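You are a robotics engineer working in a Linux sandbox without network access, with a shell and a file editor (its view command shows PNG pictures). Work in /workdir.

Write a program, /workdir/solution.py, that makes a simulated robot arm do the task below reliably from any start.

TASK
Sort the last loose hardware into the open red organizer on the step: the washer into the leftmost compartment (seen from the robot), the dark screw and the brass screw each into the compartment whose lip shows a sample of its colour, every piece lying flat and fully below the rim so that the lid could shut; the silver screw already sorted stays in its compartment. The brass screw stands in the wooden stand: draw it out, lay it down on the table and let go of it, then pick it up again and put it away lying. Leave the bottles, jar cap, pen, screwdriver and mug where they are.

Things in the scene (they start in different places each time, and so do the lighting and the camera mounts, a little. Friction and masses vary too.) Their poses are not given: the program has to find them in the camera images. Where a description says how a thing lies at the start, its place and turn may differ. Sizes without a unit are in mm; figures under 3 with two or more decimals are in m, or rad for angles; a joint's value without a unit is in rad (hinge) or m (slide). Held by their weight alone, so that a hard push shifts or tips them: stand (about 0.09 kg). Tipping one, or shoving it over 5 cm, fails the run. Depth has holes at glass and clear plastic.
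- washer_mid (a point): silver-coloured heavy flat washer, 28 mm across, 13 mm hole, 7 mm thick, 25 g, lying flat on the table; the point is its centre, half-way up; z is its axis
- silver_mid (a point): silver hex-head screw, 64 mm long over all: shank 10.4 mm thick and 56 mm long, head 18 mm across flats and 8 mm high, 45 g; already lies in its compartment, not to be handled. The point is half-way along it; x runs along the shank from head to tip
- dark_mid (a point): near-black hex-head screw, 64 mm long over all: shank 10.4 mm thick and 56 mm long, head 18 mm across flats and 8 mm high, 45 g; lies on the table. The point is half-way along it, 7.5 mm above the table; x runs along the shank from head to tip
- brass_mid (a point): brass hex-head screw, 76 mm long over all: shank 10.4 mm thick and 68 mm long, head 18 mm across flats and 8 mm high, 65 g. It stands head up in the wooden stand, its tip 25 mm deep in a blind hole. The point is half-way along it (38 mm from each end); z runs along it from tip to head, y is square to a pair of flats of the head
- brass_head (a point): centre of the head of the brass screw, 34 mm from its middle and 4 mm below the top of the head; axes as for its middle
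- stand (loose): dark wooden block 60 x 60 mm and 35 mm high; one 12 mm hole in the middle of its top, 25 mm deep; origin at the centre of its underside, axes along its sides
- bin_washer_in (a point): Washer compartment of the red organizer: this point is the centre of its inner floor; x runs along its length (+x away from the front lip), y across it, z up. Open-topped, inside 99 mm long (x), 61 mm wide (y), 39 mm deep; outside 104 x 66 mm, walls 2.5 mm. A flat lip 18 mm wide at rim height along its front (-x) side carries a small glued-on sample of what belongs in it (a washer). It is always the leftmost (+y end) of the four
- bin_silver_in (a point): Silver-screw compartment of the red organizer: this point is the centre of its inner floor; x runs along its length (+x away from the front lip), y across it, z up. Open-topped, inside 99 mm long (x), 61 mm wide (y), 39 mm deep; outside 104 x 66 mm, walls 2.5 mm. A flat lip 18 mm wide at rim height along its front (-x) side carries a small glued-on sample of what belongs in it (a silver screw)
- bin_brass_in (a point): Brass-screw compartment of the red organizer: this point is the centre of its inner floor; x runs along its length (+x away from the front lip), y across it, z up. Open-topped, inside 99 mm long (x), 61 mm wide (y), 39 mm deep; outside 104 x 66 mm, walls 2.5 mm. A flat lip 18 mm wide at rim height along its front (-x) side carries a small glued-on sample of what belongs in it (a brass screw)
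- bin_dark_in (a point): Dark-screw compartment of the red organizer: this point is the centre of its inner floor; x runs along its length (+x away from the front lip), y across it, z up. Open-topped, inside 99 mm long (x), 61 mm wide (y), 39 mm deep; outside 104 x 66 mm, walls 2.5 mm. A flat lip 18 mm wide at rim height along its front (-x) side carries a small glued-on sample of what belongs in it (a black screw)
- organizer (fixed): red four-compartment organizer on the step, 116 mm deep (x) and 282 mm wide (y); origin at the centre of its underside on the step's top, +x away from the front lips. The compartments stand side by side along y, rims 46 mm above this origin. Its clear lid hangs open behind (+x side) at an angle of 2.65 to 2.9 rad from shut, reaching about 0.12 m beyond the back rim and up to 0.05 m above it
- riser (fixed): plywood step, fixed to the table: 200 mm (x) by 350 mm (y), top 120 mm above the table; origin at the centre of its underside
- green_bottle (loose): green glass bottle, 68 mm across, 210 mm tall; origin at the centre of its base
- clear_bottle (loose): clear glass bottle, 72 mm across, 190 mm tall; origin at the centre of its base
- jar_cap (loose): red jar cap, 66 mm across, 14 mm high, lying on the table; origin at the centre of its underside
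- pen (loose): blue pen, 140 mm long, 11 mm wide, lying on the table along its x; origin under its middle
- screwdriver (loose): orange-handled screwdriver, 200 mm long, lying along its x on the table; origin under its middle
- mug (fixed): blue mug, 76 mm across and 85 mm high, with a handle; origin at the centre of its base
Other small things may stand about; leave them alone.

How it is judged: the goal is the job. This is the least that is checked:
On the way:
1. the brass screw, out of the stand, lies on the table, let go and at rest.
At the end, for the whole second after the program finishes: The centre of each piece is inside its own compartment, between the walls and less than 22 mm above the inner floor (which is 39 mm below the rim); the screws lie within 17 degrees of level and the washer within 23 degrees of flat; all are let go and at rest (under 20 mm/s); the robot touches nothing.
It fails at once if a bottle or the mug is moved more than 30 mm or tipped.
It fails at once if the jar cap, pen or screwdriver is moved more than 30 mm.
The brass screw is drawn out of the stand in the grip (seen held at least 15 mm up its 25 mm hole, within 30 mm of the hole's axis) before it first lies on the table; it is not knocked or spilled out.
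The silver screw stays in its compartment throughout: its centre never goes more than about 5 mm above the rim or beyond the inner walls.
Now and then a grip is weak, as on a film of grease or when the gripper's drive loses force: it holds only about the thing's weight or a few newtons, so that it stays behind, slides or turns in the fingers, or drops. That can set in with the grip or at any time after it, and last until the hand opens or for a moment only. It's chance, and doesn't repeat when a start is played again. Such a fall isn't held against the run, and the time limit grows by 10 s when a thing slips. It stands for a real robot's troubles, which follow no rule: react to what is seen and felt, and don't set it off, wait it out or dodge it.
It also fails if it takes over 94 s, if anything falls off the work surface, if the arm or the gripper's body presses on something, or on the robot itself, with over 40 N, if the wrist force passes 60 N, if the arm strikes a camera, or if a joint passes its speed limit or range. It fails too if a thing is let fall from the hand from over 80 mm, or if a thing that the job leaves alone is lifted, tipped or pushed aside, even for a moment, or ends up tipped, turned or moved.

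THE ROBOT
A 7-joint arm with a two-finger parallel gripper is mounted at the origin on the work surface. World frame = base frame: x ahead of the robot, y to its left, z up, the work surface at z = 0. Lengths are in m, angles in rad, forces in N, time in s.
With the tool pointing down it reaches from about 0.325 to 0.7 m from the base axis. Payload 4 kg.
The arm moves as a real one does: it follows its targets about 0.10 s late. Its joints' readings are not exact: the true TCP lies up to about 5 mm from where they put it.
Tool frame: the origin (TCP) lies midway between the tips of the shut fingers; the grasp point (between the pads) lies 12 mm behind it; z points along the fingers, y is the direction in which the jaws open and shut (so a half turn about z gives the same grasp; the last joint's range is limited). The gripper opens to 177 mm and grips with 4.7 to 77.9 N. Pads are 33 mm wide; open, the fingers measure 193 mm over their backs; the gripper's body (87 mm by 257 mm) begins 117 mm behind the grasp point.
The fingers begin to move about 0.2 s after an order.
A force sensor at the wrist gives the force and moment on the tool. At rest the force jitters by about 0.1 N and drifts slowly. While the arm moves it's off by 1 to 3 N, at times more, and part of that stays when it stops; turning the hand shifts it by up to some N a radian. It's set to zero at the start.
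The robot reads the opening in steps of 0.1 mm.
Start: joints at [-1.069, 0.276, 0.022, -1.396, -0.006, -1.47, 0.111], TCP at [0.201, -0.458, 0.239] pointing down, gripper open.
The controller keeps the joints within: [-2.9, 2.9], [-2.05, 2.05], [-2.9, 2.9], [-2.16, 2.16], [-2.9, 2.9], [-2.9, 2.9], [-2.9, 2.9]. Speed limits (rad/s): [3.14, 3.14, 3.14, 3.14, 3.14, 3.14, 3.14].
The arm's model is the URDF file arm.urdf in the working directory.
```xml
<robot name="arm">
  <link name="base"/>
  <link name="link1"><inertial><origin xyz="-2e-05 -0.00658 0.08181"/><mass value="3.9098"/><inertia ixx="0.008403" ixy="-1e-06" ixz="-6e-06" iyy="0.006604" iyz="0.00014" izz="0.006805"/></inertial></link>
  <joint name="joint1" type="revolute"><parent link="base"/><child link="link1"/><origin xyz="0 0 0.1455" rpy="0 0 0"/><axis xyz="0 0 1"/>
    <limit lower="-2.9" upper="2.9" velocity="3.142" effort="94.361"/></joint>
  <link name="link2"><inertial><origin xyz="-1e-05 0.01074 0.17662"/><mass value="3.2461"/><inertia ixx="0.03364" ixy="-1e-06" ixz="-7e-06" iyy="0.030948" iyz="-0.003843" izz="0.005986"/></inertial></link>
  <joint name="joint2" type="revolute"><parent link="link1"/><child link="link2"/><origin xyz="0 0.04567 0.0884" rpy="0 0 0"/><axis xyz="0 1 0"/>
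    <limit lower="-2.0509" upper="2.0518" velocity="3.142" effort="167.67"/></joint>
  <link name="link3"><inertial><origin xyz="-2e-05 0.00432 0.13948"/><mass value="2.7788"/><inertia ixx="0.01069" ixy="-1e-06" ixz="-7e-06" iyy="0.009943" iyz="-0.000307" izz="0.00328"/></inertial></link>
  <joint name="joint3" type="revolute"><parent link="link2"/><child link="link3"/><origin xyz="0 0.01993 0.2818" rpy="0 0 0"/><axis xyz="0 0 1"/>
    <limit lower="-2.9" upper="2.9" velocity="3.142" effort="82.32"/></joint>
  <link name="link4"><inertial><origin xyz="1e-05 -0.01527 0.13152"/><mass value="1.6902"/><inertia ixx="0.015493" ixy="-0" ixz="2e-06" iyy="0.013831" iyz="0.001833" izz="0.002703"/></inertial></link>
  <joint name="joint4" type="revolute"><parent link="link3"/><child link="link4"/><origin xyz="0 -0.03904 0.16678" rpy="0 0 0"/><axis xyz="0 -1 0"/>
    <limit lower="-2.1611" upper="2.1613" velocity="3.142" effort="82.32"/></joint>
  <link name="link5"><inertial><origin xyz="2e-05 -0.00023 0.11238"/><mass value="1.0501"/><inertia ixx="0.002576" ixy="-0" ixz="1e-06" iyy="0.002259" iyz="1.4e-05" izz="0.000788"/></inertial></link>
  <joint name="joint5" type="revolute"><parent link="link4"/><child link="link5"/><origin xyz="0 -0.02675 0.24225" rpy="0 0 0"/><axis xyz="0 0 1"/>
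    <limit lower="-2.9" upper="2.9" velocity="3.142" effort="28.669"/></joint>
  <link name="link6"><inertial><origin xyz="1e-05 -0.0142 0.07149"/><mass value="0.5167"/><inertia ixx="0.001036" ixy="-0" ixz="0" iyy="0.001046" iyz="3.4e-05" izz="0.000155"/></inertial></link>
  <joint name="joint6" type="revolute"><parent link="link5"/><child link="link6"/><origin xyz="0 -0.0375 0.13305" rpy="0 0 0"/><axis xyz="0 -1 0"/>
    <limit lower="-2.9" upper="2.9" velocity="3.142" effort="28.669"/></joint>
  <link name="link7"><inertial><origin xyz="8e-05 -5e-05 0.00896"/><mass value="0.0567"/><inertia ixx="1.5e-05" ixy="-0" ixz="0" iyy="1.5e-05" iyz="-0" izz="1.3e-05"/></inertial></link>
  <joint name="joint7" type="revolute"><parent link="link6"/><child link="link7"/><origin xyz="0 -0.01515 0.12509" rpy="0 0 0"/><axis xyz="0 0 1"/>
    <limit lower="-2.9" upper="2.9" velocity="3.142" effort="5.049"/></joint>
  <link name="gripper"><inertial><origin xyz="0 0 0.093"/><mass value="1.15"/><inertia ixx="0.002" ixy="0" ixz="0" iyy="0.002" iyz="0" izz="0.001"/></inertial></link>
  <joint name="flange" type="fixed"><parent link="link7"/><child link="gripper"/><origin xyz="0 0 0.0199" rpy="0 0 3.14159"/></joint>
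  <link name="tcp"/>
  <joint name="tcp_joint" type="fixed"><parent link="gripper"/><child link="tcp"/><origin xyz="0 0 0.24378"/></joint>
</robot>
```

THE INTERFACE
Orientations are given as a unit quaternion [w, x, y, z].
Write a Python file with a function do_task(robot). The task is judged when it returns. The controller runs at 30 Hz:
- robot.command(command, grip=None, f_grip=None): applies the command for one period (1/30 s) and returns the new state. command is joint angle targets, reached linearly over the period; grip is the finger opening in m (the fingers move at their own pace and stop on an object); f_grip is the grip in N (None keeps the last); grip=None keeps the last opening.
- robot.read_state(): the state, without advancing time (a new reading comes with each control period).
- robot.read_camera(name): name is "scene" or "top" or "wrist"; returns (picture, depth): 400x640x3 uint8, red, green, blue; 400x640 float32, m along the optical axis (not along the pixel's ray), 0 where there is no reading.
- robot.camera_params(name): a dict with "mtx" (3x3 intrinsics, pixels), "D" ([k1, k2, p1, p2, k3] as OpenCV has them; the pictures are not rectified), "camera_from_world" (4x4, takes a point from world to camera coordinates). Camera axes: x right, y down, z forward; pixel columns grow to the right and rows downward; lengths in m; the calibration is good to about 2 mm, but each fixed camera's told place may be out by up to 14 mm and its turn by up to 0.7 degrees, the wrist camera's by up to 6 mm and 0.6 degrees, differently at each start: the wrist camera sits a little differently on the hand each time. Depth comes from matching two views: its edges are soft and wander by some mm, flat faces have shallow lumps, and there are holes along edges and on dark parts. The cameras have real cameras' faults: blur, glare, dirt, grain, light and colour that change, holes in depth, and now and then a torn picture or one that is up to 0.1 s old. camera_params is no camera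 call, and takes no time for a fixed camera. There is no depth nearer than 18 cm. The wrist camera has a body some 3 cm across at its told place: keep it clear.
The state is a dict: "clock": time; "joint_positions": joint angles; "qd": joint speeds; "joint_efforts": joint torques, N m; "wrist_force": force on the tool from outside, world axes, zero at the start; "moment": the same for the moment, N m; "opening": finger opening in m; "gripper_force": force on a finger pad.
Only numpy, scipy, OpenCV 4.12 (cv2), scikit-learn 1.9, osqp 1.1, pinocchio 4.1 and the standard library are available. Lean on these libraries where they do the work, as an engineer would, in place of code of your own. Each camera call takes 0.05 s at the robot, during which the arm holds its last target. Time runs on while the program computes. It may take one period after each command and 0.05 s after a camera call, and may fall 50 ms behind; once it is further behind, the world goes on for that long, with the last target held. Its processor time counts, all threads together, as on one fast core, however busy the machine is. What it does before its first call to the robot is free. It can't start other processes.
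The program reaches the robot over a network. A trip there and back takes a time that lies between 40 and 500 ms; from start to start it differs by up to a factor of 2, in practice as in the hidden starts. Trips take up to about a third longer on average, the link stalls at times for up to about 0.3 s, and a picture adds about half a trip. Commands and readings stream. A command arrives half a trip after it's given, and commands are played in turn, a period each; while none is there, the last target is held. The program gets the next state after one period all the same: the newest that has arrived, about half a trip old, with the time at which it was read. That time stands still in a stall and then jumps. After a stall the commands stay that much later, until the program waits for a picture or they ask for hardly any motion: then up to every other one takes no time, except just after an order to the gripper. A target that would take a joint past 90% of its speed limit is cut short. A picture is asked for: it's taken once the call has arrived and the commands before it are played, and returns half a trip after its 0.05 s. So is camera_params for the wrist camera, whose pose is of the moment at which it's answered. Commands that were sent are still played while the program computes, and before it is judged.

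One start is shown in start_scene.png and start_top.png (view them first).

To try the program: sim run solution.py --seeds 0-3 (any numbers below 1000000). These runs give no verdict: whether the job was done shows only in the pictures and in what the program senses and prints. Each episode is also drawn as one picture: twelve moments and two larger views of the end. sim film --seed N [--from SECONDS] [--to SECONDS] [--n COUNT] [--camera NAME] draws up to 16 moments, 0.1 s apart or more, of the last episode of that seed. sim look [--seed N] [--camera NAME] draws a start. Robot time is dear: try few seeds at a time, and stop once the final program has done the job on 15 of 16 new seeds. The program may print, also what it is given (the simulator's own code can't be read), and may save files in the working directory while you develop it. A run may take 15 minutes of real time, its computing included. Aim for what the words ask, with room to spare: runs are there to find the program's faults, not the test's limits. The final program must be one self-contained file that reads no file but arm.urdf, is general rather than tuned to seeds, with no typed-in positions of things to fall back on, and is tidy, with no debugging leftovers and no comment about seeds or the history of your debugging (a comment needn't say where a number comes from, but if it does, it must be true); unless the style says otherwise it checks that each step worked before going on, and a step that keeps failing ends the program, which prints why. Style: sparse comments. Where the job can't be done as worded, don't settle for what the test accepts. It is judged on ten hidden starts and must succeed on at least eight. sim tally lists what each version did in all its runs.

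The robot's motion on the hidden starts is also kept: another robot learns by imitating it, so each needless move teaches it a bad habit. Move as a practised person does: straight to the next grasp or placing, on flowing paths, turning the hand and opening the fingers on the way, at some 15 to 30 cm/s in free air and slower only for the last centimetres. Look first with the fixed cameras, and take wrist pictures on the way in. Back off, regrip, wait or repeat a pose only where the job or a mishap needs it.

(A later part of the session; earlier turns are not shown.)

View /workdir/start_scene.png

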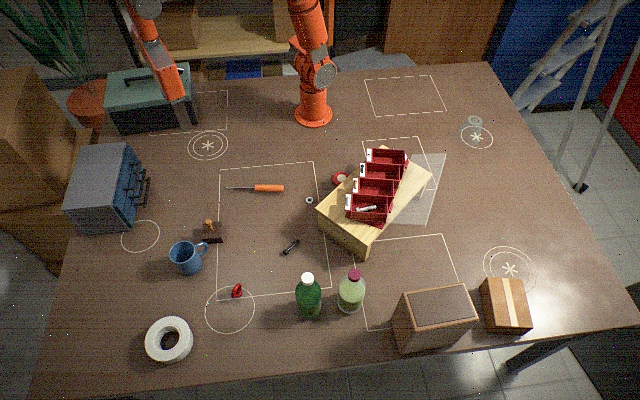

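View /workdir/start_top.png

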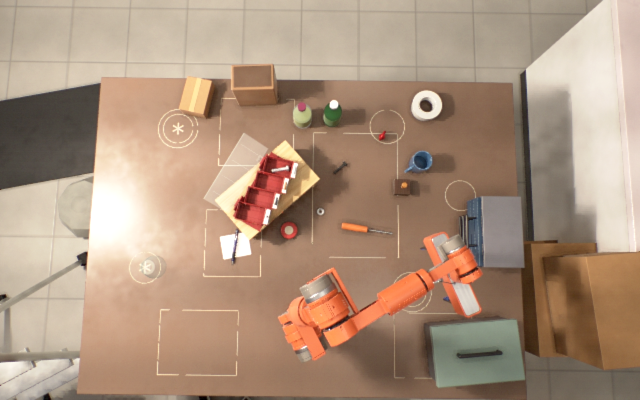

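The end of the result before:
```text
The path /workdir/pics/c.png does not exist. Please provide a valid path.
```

View /workdir/pics/a.png

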